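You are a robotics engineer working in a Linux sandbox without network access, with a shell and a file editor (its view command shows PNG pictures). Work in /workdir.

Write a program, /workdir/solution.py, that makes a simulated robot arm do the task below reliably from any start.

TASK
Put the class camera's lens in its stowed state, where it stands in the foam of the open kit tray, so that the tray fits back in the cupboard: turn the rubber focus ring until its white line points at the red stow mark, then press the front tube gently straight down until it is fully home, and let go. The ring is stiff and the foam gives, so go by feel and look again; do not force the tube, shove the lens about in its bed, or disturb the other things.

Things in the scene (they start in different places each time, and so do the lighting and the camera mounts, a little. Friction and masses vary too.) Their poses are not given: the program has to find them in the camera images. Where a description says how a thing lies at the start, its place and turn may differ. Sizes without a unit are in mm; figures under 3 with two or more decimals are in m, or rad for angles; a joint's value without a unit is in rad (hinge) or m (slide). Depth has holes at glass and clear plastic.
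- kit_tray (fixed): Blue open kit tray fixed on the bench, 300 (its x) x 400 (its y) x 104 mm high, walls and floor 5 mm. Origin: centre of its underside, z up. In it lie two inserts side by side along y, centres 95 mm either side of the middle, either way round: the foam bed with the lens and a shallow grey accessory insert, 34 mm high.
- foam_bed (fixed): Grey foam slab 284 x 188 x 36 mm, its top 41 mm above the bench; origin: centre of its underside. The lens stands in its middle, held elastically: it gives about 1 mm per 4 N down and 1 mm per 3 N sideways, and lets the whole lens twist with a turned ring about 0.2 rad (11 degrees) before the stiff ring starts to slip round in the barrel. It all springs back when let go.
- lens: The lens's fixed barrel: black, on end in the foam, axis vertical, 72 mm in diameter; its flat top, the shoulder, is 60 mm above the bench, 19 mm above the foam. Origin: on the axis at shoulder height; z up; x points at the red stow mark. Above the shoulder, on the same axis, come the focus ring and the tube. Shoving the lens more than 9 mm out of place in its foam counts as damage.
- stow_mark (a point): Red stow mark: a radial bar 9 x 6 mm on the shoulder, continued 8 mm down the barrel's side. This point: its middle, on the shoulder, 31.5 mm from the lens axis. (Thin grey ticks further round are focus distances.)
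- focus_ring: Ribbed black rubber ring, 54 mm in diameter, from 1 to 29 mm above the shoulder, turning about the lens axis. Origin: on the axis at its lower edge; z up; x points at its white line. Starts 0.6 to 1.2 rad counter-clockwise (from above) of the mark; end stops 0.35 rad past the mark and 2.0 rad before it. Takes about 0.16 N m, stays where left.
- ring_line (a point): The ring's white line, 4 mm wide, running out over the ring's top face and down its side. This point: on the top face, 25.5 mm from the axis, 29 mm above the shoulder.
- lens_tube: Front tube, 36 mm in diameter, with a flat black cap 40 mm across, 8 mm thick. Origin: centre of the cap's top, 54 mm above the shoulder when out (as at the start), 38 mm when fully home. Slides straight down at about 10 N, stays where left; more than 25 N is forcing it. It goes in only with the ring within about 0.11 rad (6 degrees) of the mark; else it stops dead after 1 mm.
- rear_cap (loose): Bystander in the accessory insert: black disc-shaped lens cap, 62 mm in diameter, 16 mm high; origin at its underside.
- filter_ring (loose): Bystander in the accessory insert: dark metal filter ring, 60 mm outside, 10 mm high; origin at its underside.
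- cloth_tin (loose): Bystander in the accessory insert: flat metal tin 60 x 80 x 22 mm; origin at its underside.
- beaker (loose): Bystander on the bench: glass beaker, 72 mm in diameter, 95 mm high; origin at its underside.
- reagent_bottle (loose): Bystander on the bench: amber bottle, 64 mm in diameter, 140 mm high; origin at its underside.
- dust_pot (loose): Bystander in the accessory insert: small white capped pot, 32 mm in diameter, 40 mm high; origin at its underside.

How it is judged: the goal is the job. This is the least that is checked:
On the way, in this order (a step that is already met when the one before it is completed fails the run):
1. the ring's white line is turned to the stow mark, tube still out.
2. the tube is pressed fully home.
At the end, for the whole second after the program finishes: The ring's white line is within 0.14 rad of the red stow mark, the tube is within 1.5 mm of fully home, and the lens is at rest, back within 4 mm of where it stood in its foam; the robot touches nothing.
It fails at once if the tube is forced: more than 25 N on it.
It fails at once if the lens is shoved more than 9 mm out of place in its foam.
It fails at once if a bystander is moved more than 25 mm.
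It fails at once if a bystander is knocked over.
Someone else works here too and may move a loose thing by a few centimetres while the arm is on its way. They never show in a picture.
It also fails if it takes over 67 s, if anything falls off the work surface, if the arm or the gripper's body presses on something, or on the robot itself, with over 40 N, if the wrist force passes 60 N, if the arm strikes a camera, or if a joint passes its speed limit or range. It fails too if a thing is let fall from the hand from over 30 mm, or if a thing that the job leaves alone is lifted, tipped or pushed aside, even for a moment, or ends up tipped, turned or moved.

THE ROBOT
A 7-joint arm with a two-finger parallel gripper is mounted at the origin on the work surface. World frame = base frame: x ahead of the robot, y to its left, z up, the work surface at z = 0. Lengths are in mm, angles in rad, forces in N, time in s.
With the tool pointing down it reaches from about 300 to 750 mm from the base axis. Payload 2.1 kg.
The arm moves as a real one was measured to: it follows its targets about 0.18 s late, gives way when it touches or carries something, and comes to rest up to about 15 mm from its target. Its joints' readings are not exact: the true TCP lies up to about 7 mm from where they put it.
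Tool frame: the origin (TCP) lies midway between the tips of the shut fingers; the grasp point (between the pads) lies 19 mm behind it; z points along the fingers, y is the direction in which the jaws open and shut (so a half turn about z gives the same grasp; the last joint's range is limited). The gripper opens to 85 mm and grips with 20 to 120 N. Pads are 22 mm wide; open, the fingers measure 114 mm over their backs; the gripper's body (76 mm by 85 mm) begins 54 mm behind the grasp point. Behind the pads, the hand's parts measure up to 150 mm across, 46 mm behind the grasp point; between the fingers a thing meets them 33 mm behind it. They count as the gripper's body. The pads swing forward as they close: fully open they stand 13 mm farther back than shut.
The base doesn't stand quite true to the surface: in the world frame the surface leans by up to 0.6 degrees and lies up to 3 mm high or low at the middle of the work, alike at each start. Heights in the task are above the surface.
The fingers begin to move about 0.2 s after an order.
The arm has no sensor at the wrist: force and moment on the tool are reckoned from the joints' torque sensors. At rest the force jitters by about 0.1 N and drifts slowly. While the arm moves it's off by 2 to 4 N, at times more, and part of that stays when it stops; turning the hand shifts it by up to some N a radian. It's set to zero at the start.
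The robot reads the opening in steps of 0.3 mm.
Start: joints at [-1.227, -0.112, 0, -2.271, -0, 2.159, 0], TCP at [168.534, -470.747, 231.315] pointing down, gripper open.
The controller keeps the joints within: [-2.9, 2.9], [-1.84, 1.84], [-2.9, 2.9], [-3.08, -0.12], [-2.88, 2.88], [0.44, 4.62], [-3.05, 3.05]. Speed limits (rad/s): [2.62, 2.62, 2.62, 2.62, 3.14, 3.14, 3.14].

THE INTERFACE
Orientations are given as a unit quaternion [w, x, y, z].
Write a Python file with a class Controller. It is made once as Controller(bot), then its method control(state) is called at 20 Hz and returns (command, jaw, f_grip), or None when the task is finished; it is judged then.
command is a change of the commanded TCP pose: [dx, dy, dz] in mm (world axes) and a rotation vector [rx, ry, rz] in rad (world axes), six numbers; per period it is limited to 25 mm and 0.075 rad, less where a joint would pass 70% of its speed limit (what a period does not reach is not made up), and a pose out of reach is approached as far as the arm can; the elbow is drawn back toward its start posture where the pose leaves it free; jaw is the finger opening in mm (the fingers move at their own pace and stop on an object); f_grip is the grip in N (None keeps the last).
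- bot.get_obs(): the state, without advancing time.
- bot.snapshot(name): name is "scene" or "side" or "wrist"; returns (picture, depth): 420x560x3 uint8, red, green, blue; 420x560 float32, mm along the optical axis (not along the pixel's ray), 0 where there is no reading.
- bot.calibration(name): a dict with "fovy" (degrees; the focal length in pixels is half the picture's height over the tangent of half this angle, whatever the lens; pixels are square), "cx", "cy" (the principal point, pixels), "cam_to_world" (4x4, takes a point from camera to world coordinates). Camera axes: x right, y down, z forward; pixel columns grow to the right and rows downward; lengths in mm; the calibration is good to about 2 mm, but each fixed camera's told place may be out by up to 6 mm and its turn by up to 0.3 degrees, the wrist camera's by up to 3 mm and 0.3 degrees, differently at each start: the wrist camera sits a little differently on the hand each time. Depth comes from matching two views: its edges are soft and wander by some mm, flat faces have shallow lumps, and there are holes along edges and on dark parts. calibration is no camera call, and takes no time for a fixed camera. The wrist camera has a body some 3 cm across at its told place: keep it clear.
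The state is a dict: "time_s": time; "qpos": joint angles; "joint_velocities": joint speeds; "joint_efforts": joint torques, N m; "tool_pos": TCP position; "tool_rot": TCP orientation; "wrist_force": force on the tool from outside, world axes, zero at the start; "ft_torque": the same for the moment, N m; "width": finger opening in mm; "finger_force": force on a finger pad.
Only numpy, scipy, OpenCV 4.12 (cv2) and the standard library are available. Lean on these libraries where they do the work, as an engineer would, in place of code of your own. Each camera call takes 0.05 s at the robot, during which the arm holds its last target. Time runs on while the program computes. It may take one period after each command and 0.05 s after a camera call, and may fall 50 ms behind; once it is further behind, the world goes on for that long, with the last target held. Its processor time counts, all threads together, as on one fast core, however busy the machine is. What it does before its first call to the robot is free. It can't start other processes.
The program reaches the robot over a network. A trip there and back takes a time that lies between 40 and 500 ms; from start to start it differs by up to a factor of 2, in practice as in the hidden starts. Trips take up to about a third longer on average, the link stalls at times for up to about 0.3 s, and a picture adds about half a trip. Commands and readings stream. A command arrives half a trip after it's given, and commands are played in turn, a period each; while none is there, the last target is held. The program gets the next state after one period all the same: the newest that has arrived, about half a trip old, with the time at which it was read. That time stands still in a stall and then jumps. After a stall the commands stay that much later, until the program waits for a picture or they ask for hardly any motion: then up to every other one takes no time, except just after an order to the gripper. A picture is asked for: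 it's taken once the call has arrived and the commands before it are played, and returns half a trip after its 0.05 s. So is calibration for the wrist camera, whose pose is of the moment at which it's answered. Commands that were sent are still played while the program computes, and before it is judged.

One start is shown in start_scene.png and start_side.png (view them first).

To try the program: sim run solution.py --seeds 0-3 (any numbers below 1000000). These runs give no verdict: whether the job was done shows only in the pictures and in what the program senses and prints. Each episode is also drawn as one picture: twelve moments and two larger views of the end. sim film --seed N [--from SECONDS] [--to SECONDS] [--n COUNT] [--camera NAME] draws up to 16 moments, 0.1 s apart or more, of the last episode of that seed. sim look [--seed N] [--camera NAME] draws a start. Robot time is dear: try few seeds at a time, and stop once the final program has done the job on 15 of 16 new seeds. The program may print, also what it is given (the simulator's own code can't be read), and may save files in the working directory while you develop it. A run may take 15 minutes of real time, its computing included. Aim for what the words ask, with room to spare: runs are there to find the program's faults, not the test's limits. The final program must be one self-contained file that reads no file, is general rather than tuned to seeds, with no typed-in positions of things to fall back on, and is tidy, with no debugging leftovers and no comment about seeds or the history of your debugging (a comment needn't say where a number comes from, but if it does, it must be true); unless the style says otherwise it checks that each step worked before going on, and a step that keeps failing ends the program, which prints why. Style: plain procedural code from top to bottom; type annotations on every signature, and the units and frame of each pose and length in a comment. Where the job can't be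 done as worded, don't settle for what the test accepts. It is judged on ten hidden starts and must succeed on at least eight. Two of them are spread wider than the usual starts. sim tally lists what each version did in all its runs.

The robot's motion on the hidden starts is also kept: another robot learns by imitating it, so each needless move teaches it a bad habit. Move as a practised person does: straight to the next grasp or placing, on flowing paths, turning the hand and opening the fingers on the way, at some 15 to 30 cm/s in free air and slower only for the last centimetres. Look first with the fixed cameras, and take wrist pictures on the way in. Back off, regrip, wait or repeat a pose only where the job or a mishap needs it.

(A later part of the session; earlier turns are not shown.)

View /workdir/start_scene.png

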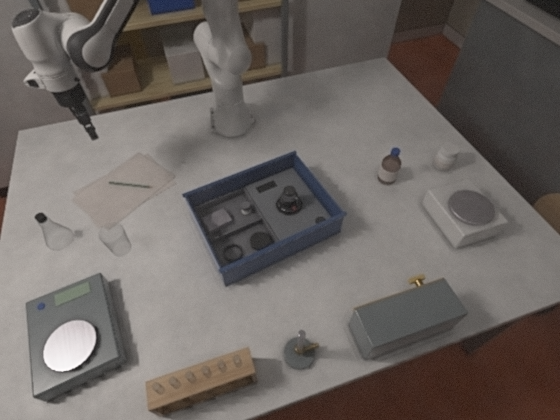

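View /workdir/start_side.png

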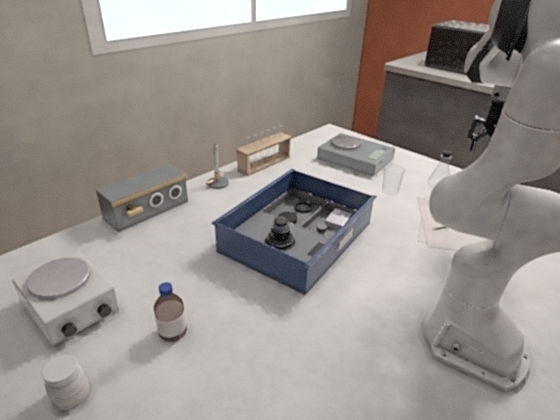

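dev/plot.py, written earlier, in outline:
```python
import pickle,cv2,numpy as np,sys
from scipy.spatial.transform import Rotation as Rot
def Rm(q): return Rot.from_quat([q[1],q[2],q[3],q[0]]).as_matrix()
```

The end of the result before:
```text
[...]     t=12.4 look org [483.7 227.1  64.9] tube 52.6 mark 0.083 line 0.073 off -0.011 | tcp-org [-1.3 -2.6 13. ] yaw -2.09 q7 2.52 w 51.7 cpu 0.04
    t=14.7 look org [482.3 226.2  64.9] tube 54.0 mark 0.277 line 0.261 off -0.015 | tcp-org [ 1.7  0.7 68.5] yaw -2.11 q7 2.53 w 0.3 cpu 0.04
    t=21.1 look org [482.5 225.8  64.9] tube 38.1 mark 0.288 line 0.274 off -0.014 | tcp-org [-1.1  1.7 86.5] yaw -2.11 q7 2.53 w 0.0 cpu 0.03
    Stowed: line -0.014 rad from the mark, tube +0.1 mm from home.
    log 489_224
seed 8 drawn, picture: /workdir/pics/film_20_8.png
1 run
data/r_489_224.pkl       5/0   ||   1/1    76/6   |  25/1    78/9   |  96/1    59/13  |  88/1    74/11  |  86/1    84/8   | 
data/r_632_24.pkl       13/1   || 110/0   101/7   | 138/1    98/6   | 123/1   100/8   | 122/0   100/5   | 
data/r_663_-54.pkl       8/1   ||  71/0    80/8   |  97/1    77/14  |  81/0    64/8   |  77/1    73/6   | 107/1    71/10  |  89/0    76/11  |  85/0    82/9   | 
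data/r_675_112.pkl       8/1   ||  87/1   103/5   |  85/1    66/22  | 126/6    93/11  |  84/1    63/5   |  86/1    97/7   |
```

```bash
cd /workdir; cat solution.py; awk 'length>100' solution.py; python3 dev/plot.py data/r_675_112.pkl data/r_663_-54.pkl
```

View /workdir/pics/p.png

```text
"""Stow the lens: turn its focus ring to the red mark, then press its tube home.

Lengths are in mm, angles in rad, forces in N and times in s. Positions are in the world
(base) frame unless a comment says otherwise. A bearing or a yaw is an angle about world z,
counter-clockwise from world x; the hand's yaw is the bearing of the tool's x axis.
"""
from collections import deque
from collections.abc import Generator
from dataclasses import dataclass
from typing import Any

import cv2
import numpy as np
from scipy import ndimage
from scipy.optimize import least_squares
from scipy.spatial.transform import Rotation

Command = tuple[np.ndarray, float, float]  # pose change (mm, rad; world axes), jaw (mm), grip (N)
Steps = Generator[Command, None, Any]      # one command per control period

# The lens. Heights in mm along its axis from the shoulder, radii in mm from that axis.
FOAM_Z, RING_Z, TUBE_OUT_Z, TUBE_HOME_Z = -19.0, 29.0, 54.0, 38.0
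BARREL_R, RING_R, TUBE_R, CAP_R = 36.0, 27.0, 18.0, 20.0
CAP_THICKNESS = 8.0        # mm
SHOULDER_HEIGHT = 60.0     # mm above the bench
FOAM_STIFFNESS = 4.0       # N/mm, downward
FOAM_TWIST = 0.2           # rad the barrel follows the ring before the ring slips
TYPICAL_OFFSET = 0.9       # rad from the mark to the line at the start

# TCP heights, mm above the shoulder.
LOOK_Z, GRASP_Z, READY_Z, LEAVE_Z = 105.0, 12.0, 72.0, 90.0

# The hand and the arm.
PERIOD = 0.05              # s
JAW_OPEN = 85.0            # mm
GRIP = 40.0                # N
WRIST_LIMIT = 2.9          # rad, usable range of the last joint either way
WRIST_GIVE = 0.045         # rad that the hand falls short of a turn against the ring
ARM_STIFFNESS = 1.0        # N per mm of command against the lens, at most
# Where the line may lie from the hand's yaw, rad: between the pads, on the wrist camera's side.
LINE_IN_HAND_LEAST, LINE_IN_HAND, LINE_IN_HAND_MOST = 2.15, 2.4, 3.3

# What counts as done, and how hard to try.
GRASP_TOLERANCE = (4.5, 2.5, 3.5)  # mm along the tool's x, y and z
TURN_TOLERANCE = 0.04      # rad between line and mark, while the ring is held
PRESS_TOLERANCE = 0.07     # rad between line and mark, to go on to the press
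STOWED_TOLERANCE = 0.11    # rad between line and mark, at the end
HOME_TOLERANCE = 1.0       # mm of tube still out
PRESS_LIMITS = (18.0, 20.0, 21.0)  # N, for the first and any further presses
TRIES = 3


class StepFailed(Exception):
    """A step did not work and trying again will not help."""


@dataclass
class Arm:
    bot: Any
    state: dict[str, Any]
    camera_in_tool: np.ndarray   # 4x4, wrist camera frame to tool frame, mm
    wrist_optics: dict[str, Any]
    target: np.ndarray           # mm, world: where the commands so far have sent the TCP
    unseen: deque                # shifts (mm, world) sent too recently to show in the state
    jaw: float = JAW_OPEN        # mm, the opening last ordered


@dataclass
class Lens:
    origin: np.ndarray   # mm, world: on the axis at shoulder height
    tube: float          # mm, top of the cap above the shoulder
    mark: float | None   # rad, world bearing of the red mark; None if it is not in view
    line: float | None   # rad, world bearing of the white line; None if it is not in view


# ---------------------------------------------------------------- geometry

def wrap(angle: float | np.ndarray) -> float | np.ndarray:
    return (angle + np.pi) % (2 * np.pi) - np.pi


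def bearing(vector: np.ndarray) -> float:
    return float(np.arctan2(vector[1], vector[0]))


def tool_pose(state: dict[str, Any]) -> np.ndarray:
    """4x4, tool frame to world, mm."""
    pose = np.eye(4)
    pose[:3, :3] = Rotation.from_quat(np.roll(state["tool_rot"], -1)).as_matrix()
    pose[:3, 3] = state["tool_pos"]
    return pose


def hand_yaw(state: dict[str, Any]) -> float:
    return bearing(tool_pose(state)[:, 0])


def focal_length(camera: dict[str, Any], image: np.ndarray) -> float:
    """In pixels."""
    return image.shape[0] / 2 / np.tan(np.radians(camera["fovy"]) / 2)


def point_cloud(depth: np.ndarray, camera: dict[str, Any], stride: int) -> np.ndarray:
    """The readings of every stride-th row and column as Nx3 points, mm, world."""
    rows, cols = stride * np.array(np.nonzero(depth[::stride, ::stride]))
    focal, pose = focal_length(camera, depth), camera["cam_to_world"]
    rays = np.c_[(cols - camera["cx"]) / focal, (rows - camera["cy"]) / focal, np.ones(len(rows))]
    return (rays * depth[rows, cols, None]) @ pose[:3, :3].T + pose[:3, 3]


# ---------------------------------------------------------------- seeing

BEARINGS = np.linspace(-np.pi, np.pi, 628, endpoint=False)  # rad, sampled round the lens axis
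BEARING_STEP = BEARINGS[1] - BEARINGS[0]


def unroll(picture: np.ndarray, depth: np.ndarray, camera: dict[str, Any], origin: np.ndarray,
           lean: Rotation, radii: np.ndarray, height: float) -> tuple[np.ndarray, np.ndarray]:
    """Colours on circles round the lens axis (radius x bearing x RGB), and the bearings in view.

    origin is in mm, world; lean turns the lens's axes into the world's; radii and height are in
    mm in the lens frame.
    """
    circle = np.c_[np.cos(BEARINGS), np.sin(BEARINGS), np.zeros(len(BEARINGS))]
    points = (radii[:, None, None] * circle + [0, 0, height]) @ lean.as_matrix().T + origin
    pose = camera["cam_to_world"]
    seen = (points - pose[:3, 3]) @ pose[:3, :3]  # mm, camera frame
    pixels = seen[..., :2] / seen[..., 2:] * focal_length(camera, picture)
    pixels = (pixels + [camera["cx"], camera["cy"]]).astype(np.float32)
    colours = cv2.remap(picture, pixels, None, cv2.INTER_LINEAR).astype(float)
    reading = cv2.remap(depth, pixels, None, cv2.INTER_NEAREST)
    hidden = (reading > 0) & (reading < 0.92 * seen[..., 2])
    return colours, hidden.mean(axis=0) < 0.5


def find_stripe(signal: np.ndarray, in_view: np.ndarray, width: float,
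                least: float) -> float | None:
    """World bearing (rad) of the strongest radial stripe about width rad wide in an unrolled
    signal, or None if none stands out from both its sides by least."""
    profile = np.median(signal, axis=0)
    count = round(width / BEARING_STEP)
    smooth = ndimage.uniform_filter1d(profile, count // 2, mode="wrap")
    sides = np.maximum(np.roll(smooth, count), np.roll(smooth, -count))
    contrast = (smooth - sides) * in_view
    peak = int(contrast.argmax())
    if contrast[peak] < least:
        return None
    near = np.arange(-count, count + 1)
    half_height = smooth[peak] - contrast[peak] / 2
    weight = np.clip(profile.take(peak + near, mode="wrap") - half_height, 0, contrast[peak] / 4)
    return float(wrap(BEARINGS[peak] + BEARING_STEP * np.average(near, weights=weight)))


def redness(colours: np.ndarray) -> np.ndarray:
    return colours[..., 0] - colours[..., 1:].mean(axis=-1)


def spot_lens(depth: np.ndarray, camera: dict[str, Any]) -> np.ndarray | None:
    """The lens origin (mm, world) in a fixed camera's depth: a slim tower with foam all round."""
    reach, cell = 850.0, 6.0  # mm: how far from the base to search, and the plan grid's pitch
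    points = point_cloud(depth, camera, 1)
    points = points[(np.hypot(points[:, 0], points[:, 1]) < reach) & (points[:, 2] > -20)]
    high = points[points[:, 2] > SHOULDER_HEIGHT + 25]
    cells = tuple(((high[:, :2] + reach) / cell).astype(int).T)
    plan = np.zeros((int(2 * reach / cell) + 1,) * 2, bool)
    plan[cells] = True
    labels, count = ndimage.label(plan, np.ones((3, 3)))
    best, best_share = None, 0.6
    for label in range(1, count + 1):
        tower = high[labels[cells] == label]
        if len(tower) < 25 or np.ptp(tower[:, :2], axis=0).max() > 2.5 * BARREL_R:
            continue
        top = np.percentile(tower[:, 2], 90)
        if abs(top - SHOULDER_HEIGHT - TUBE_OUT_Z) > 20:
            continue
        axis = tower[tower[:, 2] > top - CAP_THICKNESS, :2].mean(axis=0)
        distance = np.hypot(*(points[:, :2] - axis).T)
        around = points[(distance > 50) & (distance < 80), 2]
        foam = around[abs(around - (top - TUBE_OUT_Z + FOAM_Z)) < 14]
        if len(foam) > max(50, best_share * len(around)):
            best, best_share = np.r_[axis, np.median(foam) - FOAM_Z], len(foam) / len(around)
    return best


def survey(bot: Any) -> tuple[np.ndarray, float | None]:
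    """Rough lens origin (mm, world) and mark bearing (rad, world) from the fixed cameras."""
    for name in ("scene", "side") * 2:
        picture, depth = bot.snapshot(name)
        camera = bot.calibration(name)
        origin = spot_lens(depth, camera)
        if origin is not None:
            colours, in_view = unroll(cv2.GaussianBlur(picture, (0, 0), 1.0), depth, camera, origin,
                                      Rotation.identity(), np.linspace(30, 36, 3), 0.0)
            return origin, find_stripe(redness(colours), in_view, 0.5, 2.5)
    raise StepFailed("the fixed cameras show no lens standing in foam")


def model_distance(pose: np.ndarray, points: np.ndarray, tube: float) -> np.ndarray:
    """Signed distance (mm) of world points from the lens in its foam. pose holds the origin
    (mm, world) and the lean (rad about world x and y); tube is in mm above the shoulder."""
    local = (points - pose[:3]) @ Rotation.from_rotvec([*pose[3:], 0]).as_matrix()
    radius, z = np.hypot(local[:, 0], local[:, 1]), local[:, 2]
    distance = z - FOAM_Z
    for size, bottom, top in ((BARREL_R, -np.inf, 0), (RING_R, -np.inf, RING_Z),
                              (TUBE_R, -np.inf, tube), (CAP_R, tube - CAP_THICKNESS, tube)):
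        out, up = radius - size, np.maximum(z - top, bottom - z)
        cylinder = np.hypot(out.clip(0), up.clip(0)) + np.maximum(out, up).clip(max=0)
        distance = np.minimum(distance, cylinder)
    return distance


def measure_lens(picture: np.ndarray, depth: np.ndarray, camera: dict[str, Any],
                 guess: np.ndarray) -> Lens | None:
    """Fit the lens, whose origin is near guess (mm, world), to a wrist view and read its marks."""
    points = point_cloud(depth, camera, 3)
    distance = np.hypot(*(points[:, :2] - guess[:2]).T)
    foam = points[(distance > 50) & (distance < 80) & (points[:, 2] < guess[2]), 2]
    if len(foam) < 100:
        return None
    shoulder = np.median(foam) - FOAM_Z  # mm, world z
    height = points[:, 2] - shoulder
    level = points[(height > TUBE_HOME_Z - 4) & (height < TUBE_OUT_Z + 4)]
    axis = guess[:2]
    for within in (CAP_R + 10, CAP_R + 4, CAP_R):
        cap = level[np.hypot(*(level[:, :2] - axis).T) < within]
        if len(cap) < 30:
            return None
        axis = np.median(cap[:, :2], axis=0)
    top = np.median(cap[:, 2])  # mm, world z

    near = points[(np.hypot(*(points[:, :2] - axis).T) < 65) & (points[:, 2] < top + 4)]
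    near = near[::len(near) // 2000 + 1]
    fit = least_squares(model_distance, [*axis, shoulder, 0, 0], args=(near, top - shoulder),
                        loss="cauchy", x_scale=[1, 1, 1, 0.02, 0.02], ftol=1e-4, max_nfev=30)
    if np.mean(abs(fit.fun) < 2.0) < 0.6:
        return None
    origin, lean = fit.x[:3], Rotation.from_rotvec([*fit.x[3:], 0])

    colours, in_view = unroll(picture, depth, camera, origin, lean, np.linspace(31, 35, 5), 0.0)
    mark = find_stripe(redness(colours), in_view, 6 / 33, 15.0)
    colours, in_view = unroll(picture, depth, camera, origin, lean, np.linspace(23, 26, 5), RING_Z)
    line = find_stripe(colours.min(axis=-1), in_view, 4 / 24.5, 20.0)
    return Lens(origin, float(top - origin[2]), mark, line)


def marks_seen(lens: Lens) -> bool:
    return lens.mark is not None and lens.line is not None


def misalignment(lens: Lens) -> float:
    """How far the line is counter-clockwise of the mark, rad."""
    return float(wrap(lens.line - lens.mark))


# ---------------------------------------------------------------- moving

def connect(bot: Any) -> Arm:
    """Learn where the wrist camera sits, and from that call's length how late the state runs."""
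    before = bot.get_obs()["time_s"]
    optics = bot.calibration("wrist")
    state = bot.get_obs()
    trip = np.clip(state["time_s"] - before, 0.15, 0.7)  # s
    delay = 1.3 * trip + 0.3  # s from a command until the state shows it, the arm's lag included
    camera_in_tool = np.linalg.inv(tool_pose(state)) @ optics["cam_to_world"]
    return Arm(bot, state, camera_in_tool, optics, np.array(state["tool_pos"]),
               deque(maxlen=round(delay / PERIOD)))


def send(arm: Arm, shift: np.ndarray, turn: float = 0.0) -> Command:
    """One period's command: shift in mm, world axes; turn in rad about world z."""
    arm.target += shift
    arm.unseen.append(shift)
    return np.r_[shift, 0.0, 0.0, turn], arm.jaw, GRIP


def hold(arm: Arm, seconds: float) -> Steps:
    for _ in range(round(seconds / PERIOD)):
        yield send(arm, np.zeros(3))


def steer(arm: Arm, goal: np.ndarray) -> np.ndarray:
    """A shift (mm, world) toward goal (mm, world) by a part of the error that the commands
    still under way do not cover. It makes up for the arm stopping short of its target."""
    error = goal - arm.state["tool_pos"]
    error -= error.clip(-0.5, 0.5)
    uncovered = error - sum(arm.unseen, np.zeros(3))
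    return 0.2 * uncovered.clip(np.minimum(error, 0), np.maximum(error, 0)).clip(-8, 8)


def pace(cruise: float, ramp: float) -> np.ndarray:
    """Each period's share of a move that would take cruise s at top speed, eased over ramp s."""
    shares = np.convolve(np.ones(max(1, round(cruise / PERIOD))),
                         np.hanning(round(ramp / PERIOD) + 2)[1:-1])
    return shares / shares.sum()


def fly(arm: Arm, goal: np.ndarray, turn: float) -> Steps:
    """Arc across the bench and down to goal (mm, world), turning the hand by turn (rad)."""
    shift = goal - arm.target
    u = np.linspace(0, 1, 200)[:, None]
    arc = np.hstack([(2 * u - u ** 2) * shift[:2], u ** 2 * shift[2]])  # mm from the start, world
    along = np.r_[0, np.linalg.norm(np.diff(arc, axis=0), axis=1).cumsum()]
    shares = pace(max(along[-1] / 280, abs(turn) / 1.2), 0.9)
    stations = np.r_[0, shares.cumsum()] * along[-1]
    path = np.column_stack([np.interp(stations, along, coordinate) for coordinate in arc.T])
    for step, share in zip(np.diff(path, axis=0), shares):
        yield send(arm, step, turn * share)


def descend(arm: Arm, goal: np.ndarray, turn: float) -> Steps:
    """Go down to goal (mm, world), turning by turn (rad): on to the vertical through goal early,
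    down along it, and then steering out what the arm has fallen short."""
    shift = goal - arm.target
    sideways = pace(0.0, 0.55)
    for count, share in enumerate(pace(max(abs(shift[2]) / 120, abs(turn) / 1.0), 0.8)):
        side = sideways[count] if count < len(sideways) else 0.0
        yield send(arm, shift * [side, side, share], turn * share)
    for _ in range(round(6.0 / PERIOD)):
        error = (goal - arm.state["tool_pos"]) @ tool_pose(arm.state)[:3, :3]  # mm, tool frame
        if np.all(abs(error) < GRASP_TOLERANCE):
            return
        yield send(arm, steer(arm, goal))
    raise StepFailed("the hand does not come to its place round the ring")


def rise(arm: Arm, top: float, shut_above: float = np.inf) -> Steps:
    """Go straight up to top, shutting the fingers once past shut_above (both mm, world z)."""
    distance = top - arm.target[2]
    for share in pace(distance / 150, 0.7):
        if arm.target[2] > shut_above:
            arm.jaw = 0.0
        yield send(arm, np.array([0.0, 0.0, distance * share]))


def work_fingers(arm: Arm, jaw: float, least: float, most: float, readings: int = 1) -> Steps:
    """Order jaw (mm) and stand until so many readings in a row lie from least to most (mm)."""
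    arm.jaw = jaw
    times = set()
    for _ in range(round(2.5 / PERIOD)):
        times = times | {arm.state["time_s"]} if least <= arm.state["width"] <= most else set()
        if len(times) >= readings:
            return
        yield send(arm, np.zeros(3))
    raise StepFailed(f"the fingers stand at {arm.state['width']:.0f} mm, "
                     f"not between {least:.0f} and {most:.0f} mm")


def twist(arm: Arm, turn: float) -> Steps:
    """Turn the hand on the spot by turn (rad about world z), as far as its last joint allows."""
    wrist = arm.state["qpos"][6]  # grows as the hand turns clockwise
    turn = np.clip(turn, wrist - WRIST_LIMIT - 0.1, wrist + WRIST_LIMIT + 0.1)
    for share in pace(abs(turn) / 0.8, 0.5):
        yield send(arm, np.zeros(3), turn * share)


# ---------------------------------------------------------------- the job

def look(arm: Arm, guess: np.ndarray, need_marks: bool = True) -> Steps:
    """Measure the lens near guess (mm, world) with the wrist camera; returns a Lens."""
    yield from hold(arm, 0.3)  # the arm lags, and the state is newer than the picture
    for _ in range(TRIES):
        picture, depth = arm.bot.snapshot("wrist")
        arm.state = arm.bot.get_obs()
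        arm.unseen.clear()
        camera = dict(arm.wrist_optics, cam_to_world=tool_pose(arm.state) @ arm.camera_in_tool)
        lens = measure_lens(picture, depth, camera, guess)
        if lens is not None and (marks_seen(lens) or not need_marks):
            return lens
    raise StepFailed("the wrist camera cannot make out the lens and its marks")


def ring_turn(offset: float) -> float:
    """The hand's turn (rad) that takes up all the give and then slips the ring by -offset."""
    return -offset - np.sign(offset) * (FOAM_TWIST + WRIST_GIVE)


def leave_room(wrist: float, offset: float) -> float:
    """The last joint's angle (rad) nearest to wrist from which the whole ring turn fits."""
    turn = ring_turn(offset)
    return float(np.clip(wrist, -WRIST_LIMIT + max(turn, 0), WRIST_LIMIT + min(turn, 0)))


def approach(arm: Arm) -> Steps:
    """Find the lens and fly above it, the wrist camera on the side of its marks; returns a Lens."""
    origin, mark = survey(arm.bot)  # mm and rad, world
    if mark is None:
        mark = bearing(origin)
    # With the hand pointing down, its yaw is the arm's bearing less the last joint's angle.
    # Clockwise, the ring turn uses up that joint's range, so it goes the other way round early.
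    wrist = wrap(bearing(origin) - (mark + TYPICAL_OFFSET - LINE_IN_HAND) + 0.8) - 0.8
    yaw = bearing(origin) - leave_room(wrist, TYPICAL_OFFSET)
    yield from fly(arm, origin + [0.0, 0.0, LOOK_Z], yaw - hand_yaw(arm.state))
    for _ in range(TRIES):
        lens = yield from look(arm, origin, need_marks=False)
        if marks_seen(lens):
            return lens
        # Carry the camera round toward the hidden mark; the red one lies clockwise of the line.
        yield from twist(arm, 0.9 if lens.line is None else -0.6)
    return (yield from look(arm, origin))


def turn_ring(arm: Arm, lens: Lens) -> Steps:
    """Grip the ring, turn it until the camera shows line on mark, let go, rise and look again;
    returns a Lens."""
    offset = misalignment(lens)
    line_in_hand = (lens.line - hand_yaw(arm.state)) % (2 * np.pi)
    wrist = arm.state["qpos"][6]
    wanted = wrist + np.clip(line_in_hand, LINE_IN_HAND_LEAST, LINE_IN_HAND_MOST) - line_in_hand
    yield from work_fingers(arm, JAW_OPEN, JAW_OPEN - 10, np.inf)
    yield from descend(arm, lens.origin + [0.0, 0.0, GRASP_Z], wrist - leave_room(wanted, offset))
    yield from work_fingers(arm, 0.0, 2 * RING_R - 5, 2 * RING_R + 4, readings=3)

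    line_in_hand = lens.line - hand_yaw(arm.state)
    turn = ring_turn(offset)
    for _ in range(TRIES):
        yield from twist(arm, turn)
        held = yield from look(arm, lens.origin, need_marks=False)
        if not marks_seen(held) or abs(wrap(held.line - hand_yaw(arm.state) - line_in_hand)) > 0.3:
            break  # a finger is in the way or the ring has slipped: judge it from above
        offset = misalignment(held)
        if abs(offset) < TURN_TOLERANCE:
            break
        # Going on, the foam is wound up already; going back, it must first unwind.
        turn = -offset if offset * turn < 0 else ring_turn(offset) - np.sign(offset) * FOAM_TWIST

    yield from work_fingers(arm, JAW_OPEN, 2 * RING_R + 6, np.inf)
    yield from rise(arm, lens.origin[2] + READY_Z, shut_above=lens.origin[2] + TUBE_OUT_Z + 5)
    return (yield from look(arm, lens.origin))


def press_tube(arm: Arm, lens: Lens, limit: float) -> Steps:
    """Press the cap with the shut fingertips until it stops, rise and look again; returns a Lens.

    The arm gives like a spring, so the commands under way tell the force that may yet come.
    That and the force felt are together kept below limit (N), which allows for late readings.
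    """
    yield from work_fingers(arm, 0.0, 0.0, 5.0)
    zero = arm.state["wrist_force"][2]
    forces = deque(maxlen=3)   # N, upward on the tool
    heights = deque(maxlen=8)  # mm, TCP above the shoulder, which sinks with the foam
    for _ in range(round(12.0 / PERIOD)):
        forces.append(arm.state["wrist_force"][2] - zero)
        force = np.mean(forces)
        heights.append(arm.state["tool_pos"][2] - lens.origin[2] + force / FOAM_STIFFNESS)
        enough = limit - (3.5 if heights[-1] < TUBE_HOME_Z + 6 else 1.5)  # N
        if (force > enough and heights[0] - heights[-1] < 0.4) or heights[-1] < TUBE_HOME_Z - 12:
            break
        room = (limit - force) / ARM_STIFFNESS + sum(shift[2] for shift in arm.unseen)  # mm
        down = np.clip(0.25 * room, -1.0, 1.25)  # mm
        yield send(arm, np.r_[steer(arm, lens.origin)[:2], -down])
    yield from rise(arm, lens.origin[2] + LEAVE_Z)
    return (yield from look(arm, lens.origin))


def stow_lens(arm: Arm) -> Steps:
    lens = yield from approach(arm)
    for limit in PRESS_LIMITS:
        for _ in range(TRIES):
            if abs(misalignment(lens)) > PRESS_TOLERANCE:
                lens = yield from turn_ring(arm, lens)
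        if abs(misalignment(lens)) > PRESS_TOLERANCE:
            raise StepFailed(f"the line stays {misalignment(lens):+.2f} rad from the mark")
        lens = yield from press_tube(arm, lens, limit)
        outcome = (f"line {misalignment(lens):+.3f} rad from the mark, "
                   f"tube {lens.tube - TUBE_HOME_Z:+.1f} mm from home")
        if lens.tube - TUBE_HOME_Z < HOME_TOLERANCE and abs(misalignment(lens)) < STOWED_TOLERANCE:
            print(f"Stowed: {outcome}.")
            return
    raise StepFailed(f"pressing does not stow the lens ({outcome})")


def run(arm: Arm) -> Steps:
    """Do the job; if a step keeps failing, say why and leave the lens free."""
    try:
        yield from stow_lens(arm)
    except StepFailed as failure:
        print(f"Stopped: {failure}.")
        if arm.target[2] < SHOULDER_HEIGHT + TUBE_OUT_Z:
            arm.jaw = JAW_OPEN
            yield from hold(arm, 0.6)
            yield from rise(arm, SHOULDER_HEIGHT + LEAVE_Z)


class Controller:
    def __init__(self, bot: Any) -> None:
        self.arm = connect(bot)
        self.steps = run(self.arm)

    def control(self, state: dict[str, Any]) -> Command | None:
        self.arm.state = state
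        return next(self.steps, None)
```

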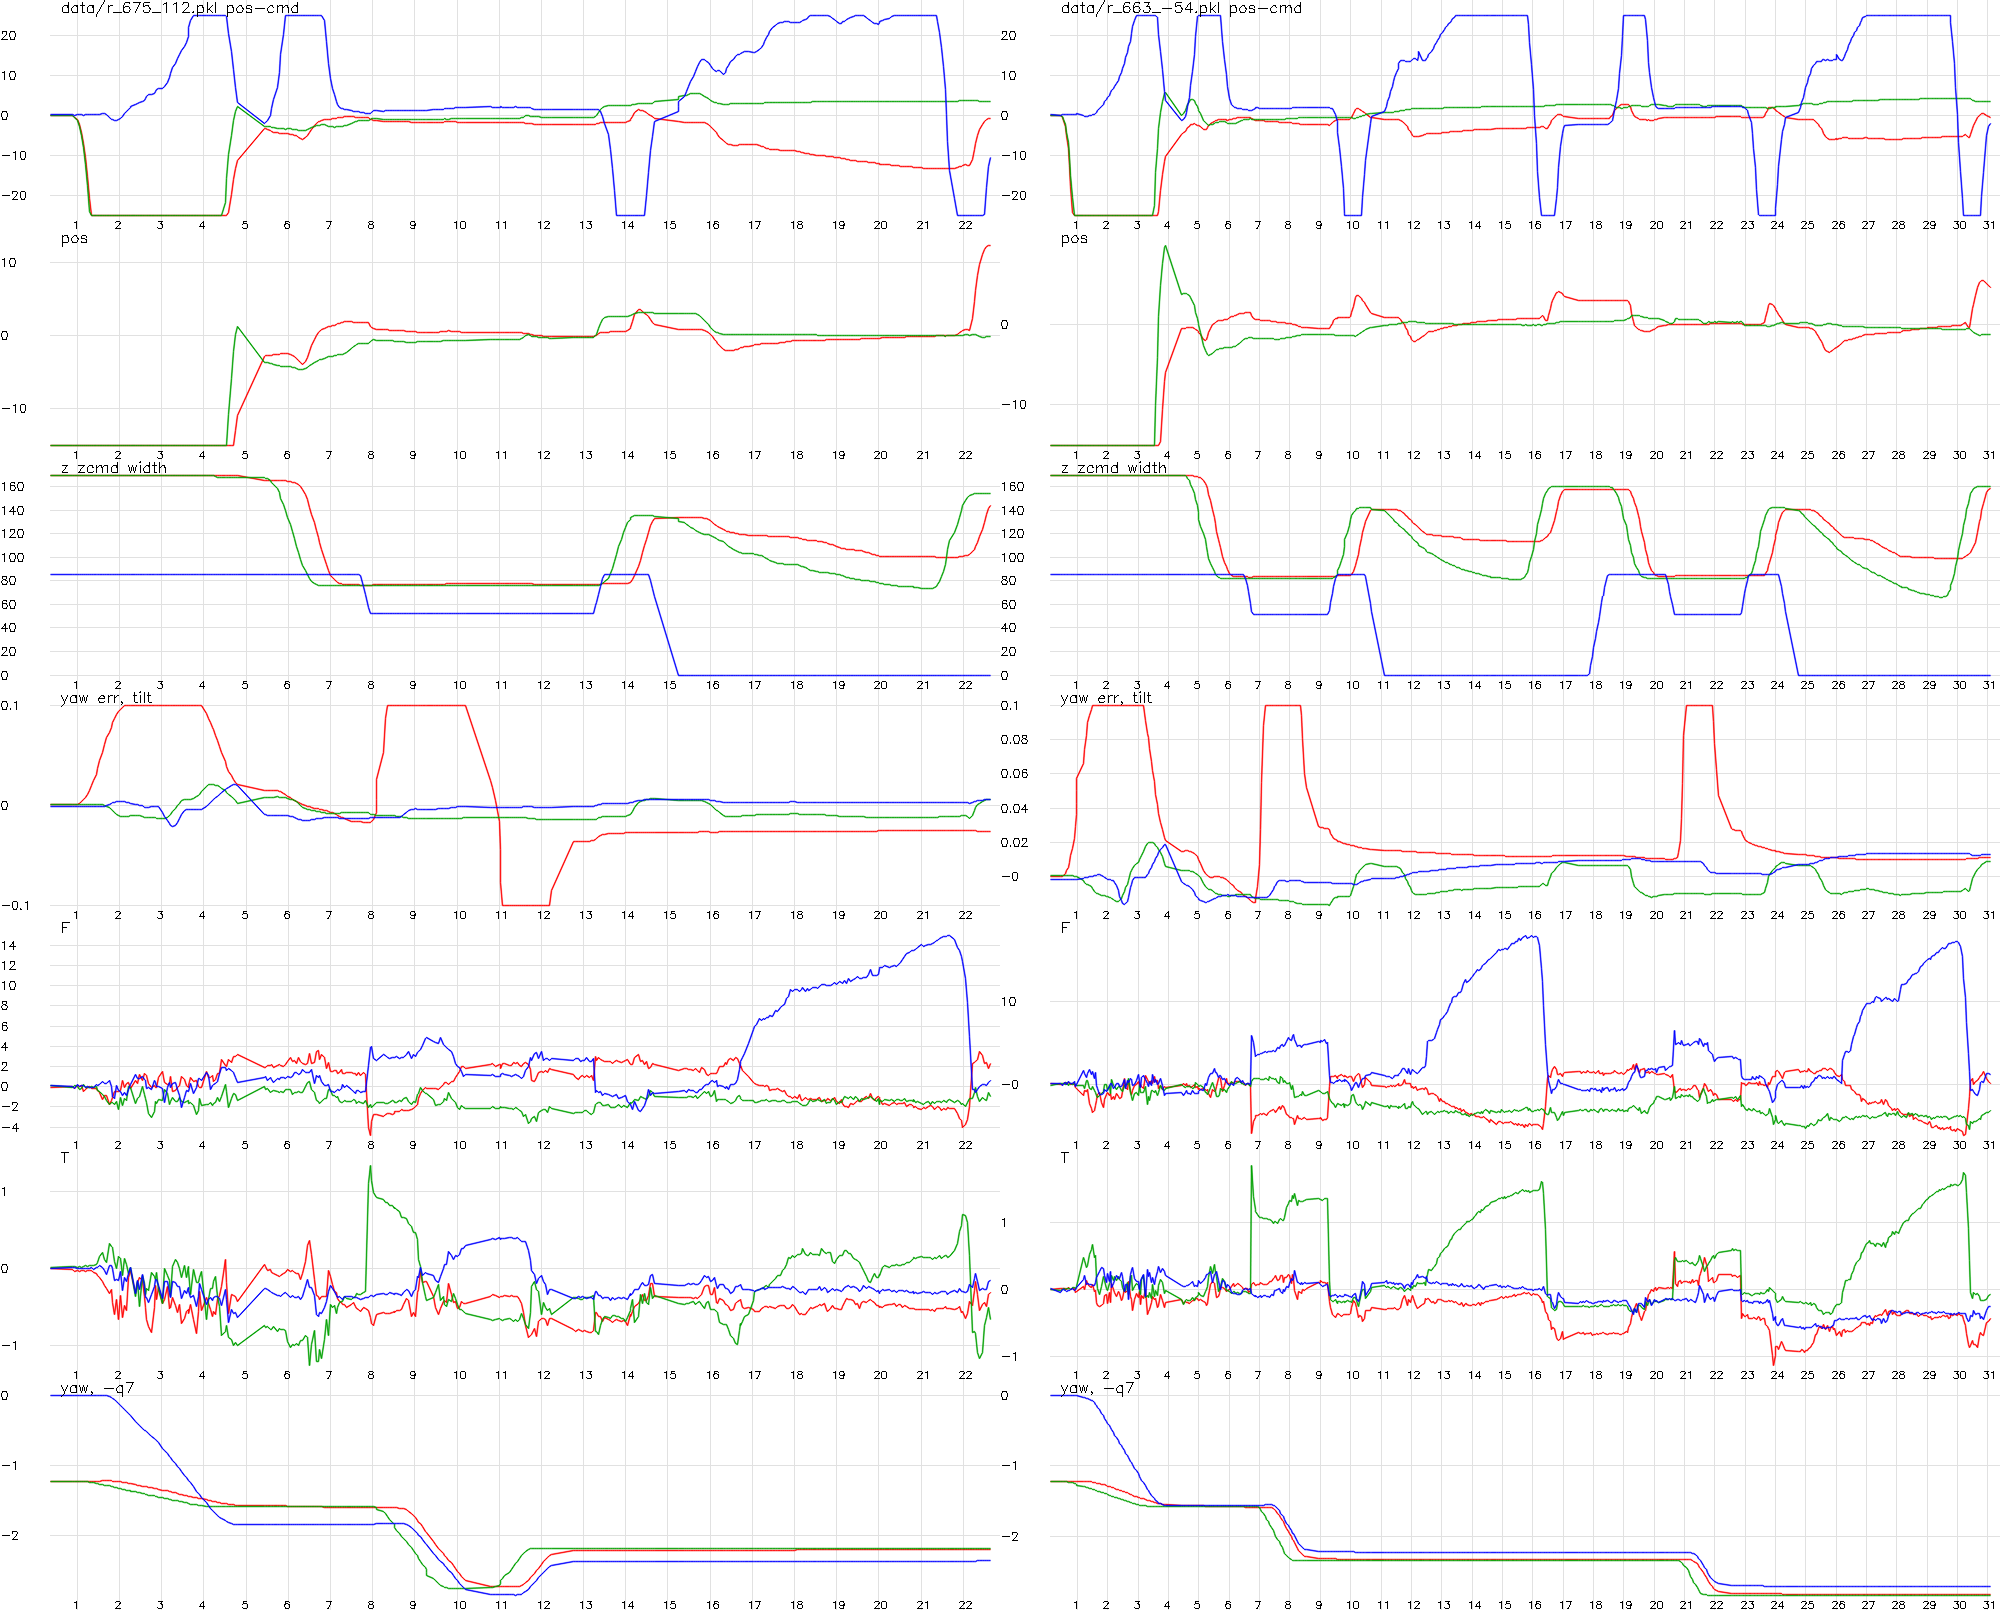

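```bash
cd /workdir; python3 - <<'E'
import sys;sys.path.insert(0,'dev')
import plot,pickle,glob,numpy as np
for f in glob.glob('data/r_*')+glob.glob('data/old/r_*'):
    L,P,F=pickle.load(open(f,'rb'))
    z=np.array([l[0]['tool_pos'][2] for l in L]);fz=np.array([l[0]['wrist_force'][2] for l in L])
    i=len(fz)-60+fz[-60:].argmax()
    print(f,'home height error %.1f'%(z[i]+fz[i]/4-P[-2][4].origin[2]-38))
E
python3 - <<'E'
s=open('solution.py').read()
def rep(a,b,n=1):
    global s
    assert s.count(a)==n,(a,s.count(a)); s=s.replace(a,b)
rep('''        yield send(arm, np.r_[steer(arm, lens.origin)[:2], -down])
''','''        side = steer(arm, lens.origin)[:2] if force < TOUCH_FORCE else np.zeros(2)  # mm, world
        yield send(arm, np.r_[side, -down])
''')
rep('''ARM_STIFFNESS = 1.0        # N per mm of command against the lens, at most
''','''ARM_STIFFNESS = 1.0        # N per mm of command against the lens, on the stiff side to be safe
TOUCH_FORCE = 3.0          # N, above which the fingertips are taken to be on the cap
''')
rep('105.0, 12.0, 72.0','105.0, 10.5, 72.0')
rep('''    # Clockwise, the ring turn uses up that joint's range, so it goes the other way round early.
''','''    # The ring turn raises that angle, so of its two ways round the choice leans to the lower.
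''')
rep('''def wrap(angle: float | np.ndarray) -> float | np.ndarray:
''','''def wrap(angle: float) -> float:
    """The same angle from -pi to pi, rad."""
''')
rep('''def bearing(vector: np.ndarray) -> float:
''','''def bearing(vector: np.ndarray) -> float:
    """Bearing (rad) of a vector in world axes."""
''')
rep('''def hand_yaw(state: dict[str, Any]) -> float:
''','''def hand_yaw(state: dict[str, Any]) -> float:
    """In rad, world."""
''')
rep('''    distance = np.hypot(*(points[:, :2] - guess[:2]).T)
''','''    distance = np.hypot(*(points[:, :2] - guess[:2]).T)  # mm from the guessed axis
''')
rep('''    height = points[:, 2] - shoulder
''','''    height = points[:, 2] - shoulder     # mm above the shoulder
''')
rep('''    axis = guess[:2]
''','''    axis = guess[:2]  # mm, world x and y
''')
rep('''        top = np.percentile(tower[:, 2], 90)
''','''        top = np.percentile(tower[:, 2], 90)  # mm, world z
''')
rep('''        axis = tower[tower[:, 2] > top - CAP_THICKNESS, :2].mean(axis=0)
        distance = np.hypot(*(points[:, :2] - axis).T)
''','''        axis = tower[tower[:, 2] > top - CAP_THICKNESS, :2].mean(axis=0)  # mm, world x and y
        distance = np.hypot(*(points[:, :2] - axis).T)                    # mm from that axis
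''')
rep('''def stow_lens(arm: Arm) -> Steps:
''','''def stow_lens(arm: Arm) -> Steps:
    """The job from start to end; each step ends with a look that tells whether it worked."""
''')
open('solution.py','w').write(s)
E
awk 'length>100' solution.py; sim run solution.py --seeds 100-103
```

```text
data/r_632_24.pkl home height error -1.7
data/r_489_224.pkl home height error -1.5
data/r_675_112.pkl home height error 1.3
data/r_663_-54.pkl home height error -4.9
data/old/r_485_-125.pkl home height error -3.9
data/old/r_560_-124.pkl home height error -1.8
data/old/r_524_-62.pkl home height error -0.6
data/old/r_678_63.pkl home height error -0.4
data/old/r_675_112.pkl home height error 0.9
data/old/r_629_-157.pkl home height error 1.1
seed 100: ran (20.47 s)
  peaks (forces smoothed over 0.04 s; joint_speed as a share of its limit): {'wrist_N': 14.11, 'joint_speed': 0.27}
  printed:
    Stowed: line -0.004 rad from the mark, tube -0.3 mm from home.
seed 101: ran (19.03 s)
  peaks (forces smoothed over 0.04 s; joint_speed as a share of its limit): {'wrist_N': 13.28, 'joint_speed': 0.24}
  printed:
    Stowed: line -0.022 rad from the mark, tube +0.3 mm from home.
seed 102: ran (18.39 s)
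  peaks (forces smoothed over 0.04 s; joint_speed as a share of its limit): {'wrist_N': 16.69, 'joint_speed': 0.3}
  printed:
    Stowed: line -0.014 rad from the mark, tube -0.0 mm from home.
seed 103: ran (19.84 s)
  peaks (forces smoothed over 0.04 s; joint_speed as a share of its limit): {'wrist_N': 16.13, 'joint_speed': 0.24}
  printed:
    Stowed: line -0.030 rad from the mark, tube -0.1 mm from home.
seed 100 drawn, picture: /workdir/pics/film_24_100.png
seed 101 drawn, picture: /workdir/pics/film_24_101.png
seed 102 drawn, picture: /workdir/pics/film_24_102.png
seed 103 drawn, picture: /workdir/pics/film_24_103.png
4 run
```

```bash
cd /workdir; sim run solution.py --seeds 104-109 | grep -v drawn
```

```text
seed 104: ran (21.44 s)
  peaks (forces smoothed over 0.04 s; joint_speed as a share of its limit): {'wrist_N': 14.47, 'joint_speed': 0.27}
  printed:
    Stowed: line -0.019 rad from the mark, tube +0.4 mm from home.
seed 105: ran (20.65 s)
  peaks (forces smoothed over 0.04 s; joint_speed as a share of its limit): {'wrist_N': 13.02, 'joint_speed': 0.25}
  printed:
    Stowed: line -0.014 rad from the mark, tube +0.1 mm from home.
seed 106: ran (21.13 s)
  peaks (forces smoothed over 0.04 s; joint_speed as a share of its limit): {'wrist_N': 15.42, 'joint_speed': 0.25}
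  printed:
    Stowed: line -0.004 rad from the mark, tube +0.1 mm from home.
seed 107: ran (19.29 s)
  peaks (forces smoothed over 0.04 s; joint_speed as a share of its limit): {'wrist_N': 15.28, 'joint_speed': 0.24}
  printed:
    Stowed: line -0.031 rad from the mark, tube -0.1 mm from home.
seed 108: ran (19.4 s, 0.06 s of it while the program computed)
  peaks (forces smoothed over 0.04 s; joint_speed as a share of its limit): {'wrist_N': 14.51, 'joint_speed': 0.26}
  printed:
    Stowed: line -0.010 rad from the mark, tube +0.0 mm from home.
seed 109: ran (22.02 s)
  peaks (forces smoothed over 0.04 s; joint_speed as a share of its limit): {'wrist_N': 14.98, 'joint_speed': 0.28}
  printed:
    Stowed: line -0.005 rad from the mark, tube +0.3 mm from home.
6 run
```

```bash
cd /workdir; sim run solution.py --seeds 110-115 | grep -v drawn; sim tally; python3 - <<'E'
import cv2,glob,numpy as np
fs=sorted(glob.glob('pics/film_*_1[01][0-9].png'),key=lambda f:f[-7:]); T=[]
for f in fs:
    im=cv2.imread(f); h=im.shape[0]
    a=cv2.resize(im[h-330:h-130,170:370],(300,300),interpolation=cv2.INTER_CUBIC); b=cv2.resize(im[h-330:h-90,780:1020],(300,300))
    t=np.hstack([a,b]); cv2.putText(t,f[-7:-4],(5,20),0,.7,(0,255,255),2); T.append(t)
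print(len(T)); cv2.imwrite('pics/ends.png',np.vstack([np.hstack(T[i:i+4]) for i in range(0,16,4)]))
E
```

View /workdir/pics/ends.png

```text
seed 110: ran (20.45 s)
  peaks (forces smoothed over 0.04 s; joint_speed as a share of its limit): {'wrist_N': 15.12, 'joint_speed': 0.27}
  printed:
    Stowed: line +0.012 rad from the mark, tube -0.2 mm from home.
seed 111: ran (19.47 s)
  peaks (forces smoothed over 0.04 s; joint_speed as a share of its limit): {'wrist_N': 15.61, 'joint_speed': 0.24}
  printed:
    Stowed: line -0.019 rad from the mark, tube +0.0 mm from home.
seed 112: ran (21.27 s)
  peaks (forces smoothed over 0.04 s; joint_speed as a share of its limit): {'wrist_N': 13.27, 'joint_speed': 0.26}
  printed:
    Stowed: line +0.003 rad from the mark, tube +0.2 mm from home.
seed 113: ran (19.46 s)
  peaks (forces smoothed over 0.04 s; joint_speed as a share of its limit): {'wrist_N': 17.14, 'joint_speed': 0.25}
  printed:
    Stowed: line -0.035 rad from the mark, tube +0.3 mm from home.
seed 114: ran (18.92 s)
  peaks (forces smoothed over 0.04 s; joint_speed as a share of its limit): {'wrist_N': 15.68, 'joint_speed': 0.25}
  printed:
    Stowed: line -0.029 rad from the mark, tube +0.3 mm from home.
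seed 115: ran (18.89 s)
  peaks (forces smoothed over 0.04 s; joint_speed as a share of its limit): {'wrist_N': 14.9, 'joint_speed': 0.24}
  printed:
    Stowed: line -0.011 rad from the mark, tube -0.1 mm from home.
6 run
version 1, dev/grab.py: 8 runs, on seeds 0-7; peak wrist force 0 N, highest fall 0 mm, largest shift of a thing to be left alone 0 mm
version 2, dev/e1.py: 2 runs, on seeds 0-1; peak wrist force 1 N, highest fall 0 mm, largest shift of a thing to be left alone 0 mm
version 3, dev/logged.py: 2 runs, on seeds 0-1; peak wrist force 18 N, highest fall 0 mm, largest shift of a thing to be left alone 0 mm
version 4, dev/logged.py: 4 runs, on seeds 2-5; peak wrist force 16 N, highest fall 0 mm, largest shift of a thing to be left alone 0 mm
version 5, dev/m1.py: 1 runs, on seeds 5; peak wrist force 14 N, highest fall 0 mm, largest shift of a thing to be left alone 0 mm
version 6, dev/m2.py: 1 runs, on seeds 6; peak wrist force 18 N, highest fall 0 mm, largest shift of a thing to be left alone 0 mm
version 7, dev/m3.py: 1 runs, on seeds 7; peak wrist force 18 N, highest fall 0 mm, largest shift of a thing to be left alone 0 mm
version 8, dev/m4.py: 1 runs, on seeds 8; peak wrist force 16 N, highest fall 0 mm, largest shift of a thing to be left alone 0 mm
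version 9, solution.py as it stands: 16 runs, on seeds 100-115; peak wrist force 17 N, highest fall 0 mm, largest shift of a thing to be left alone 0 mm
16
```

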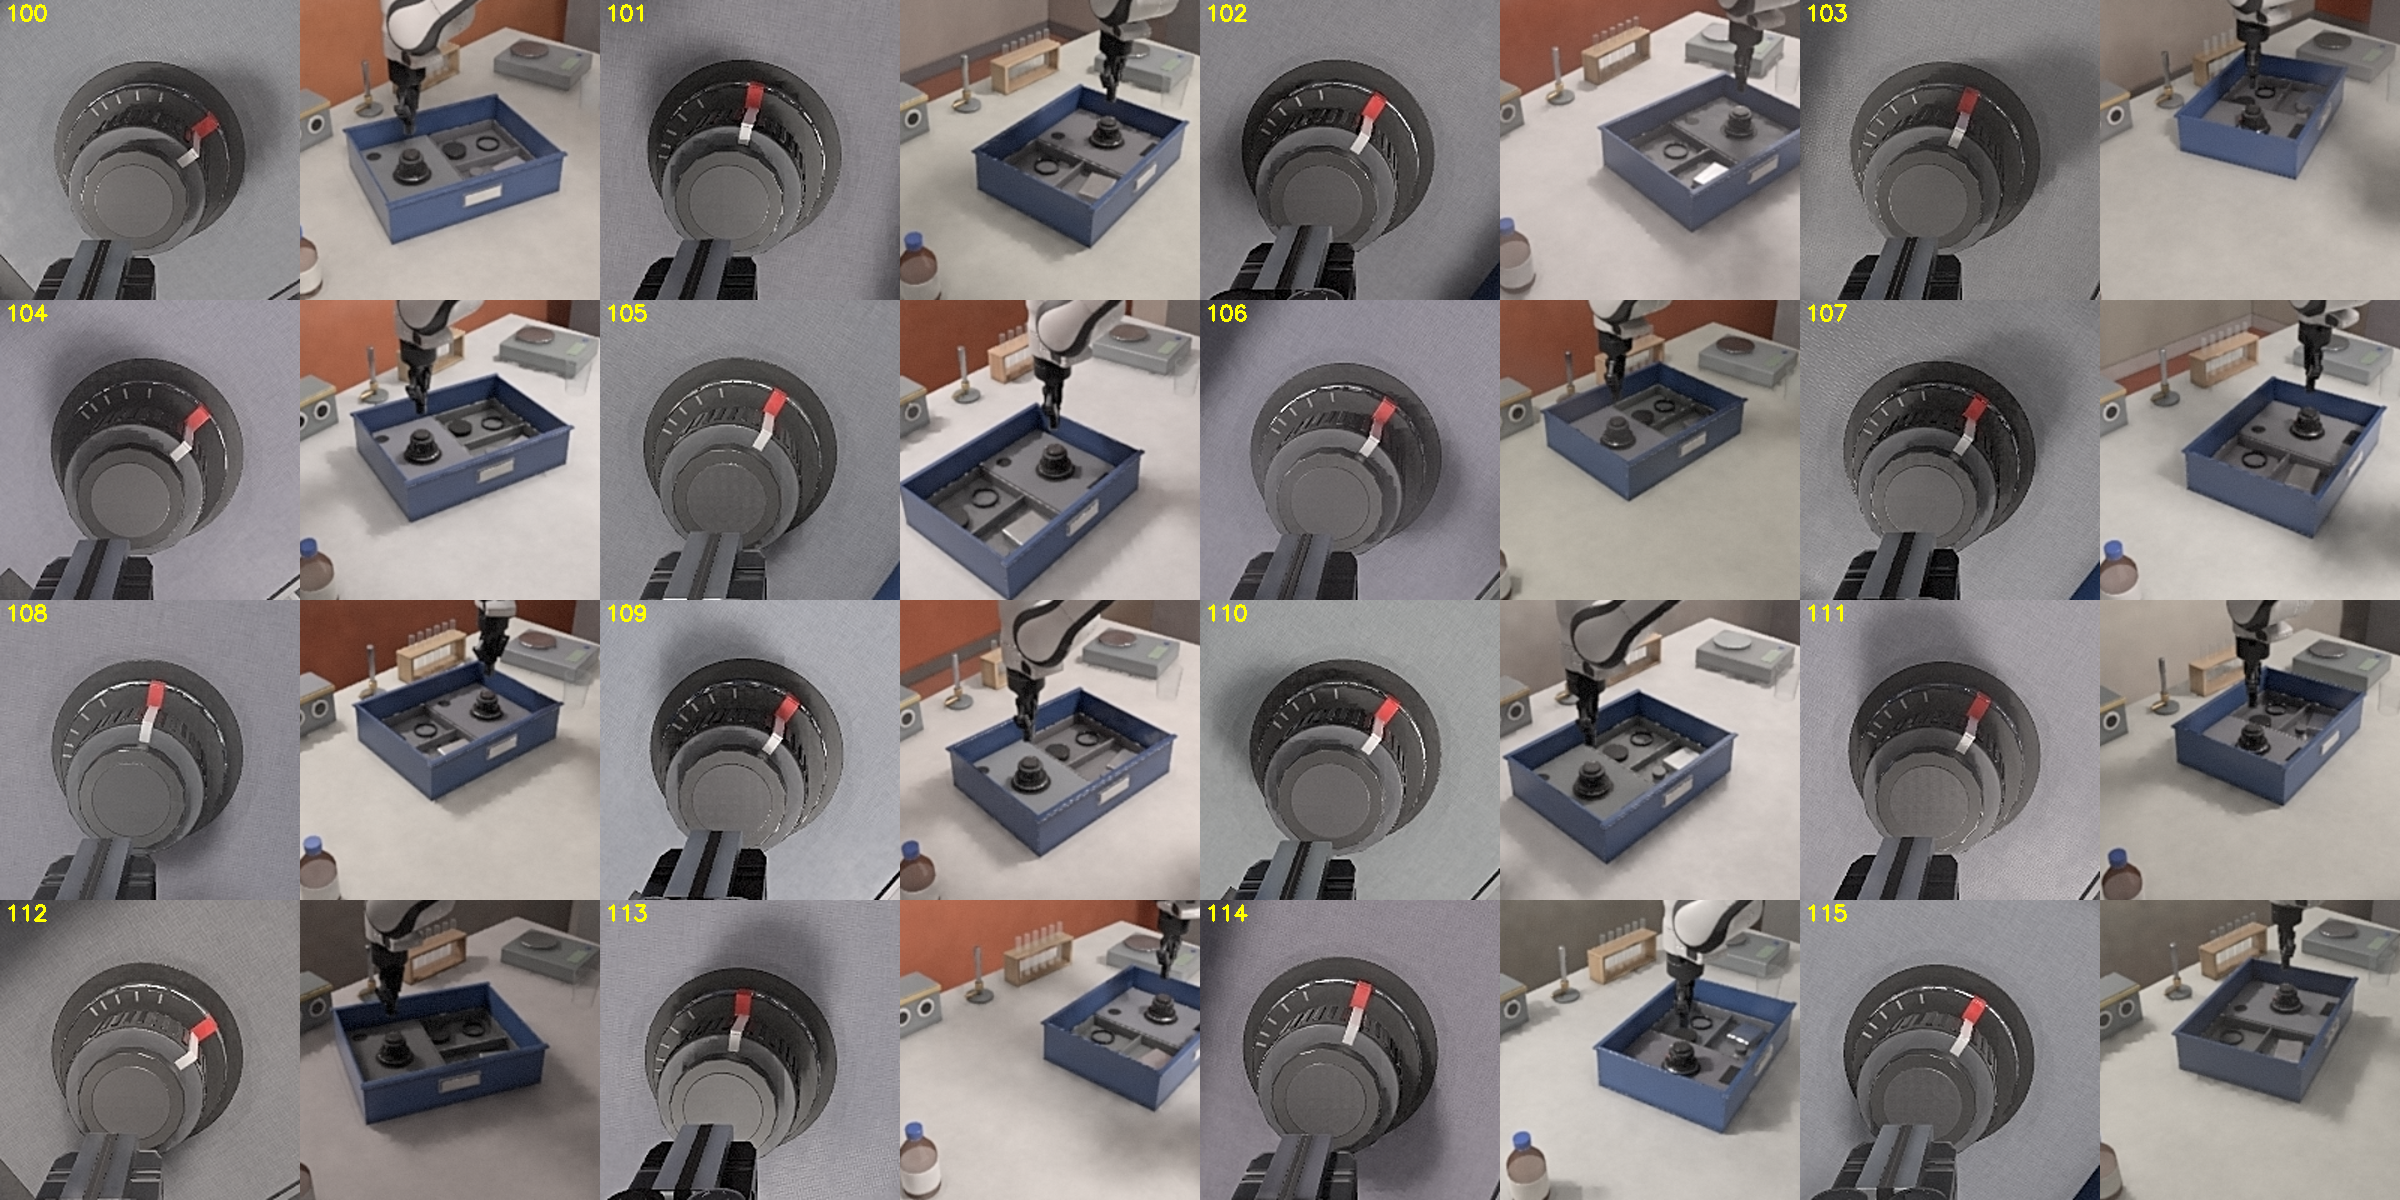

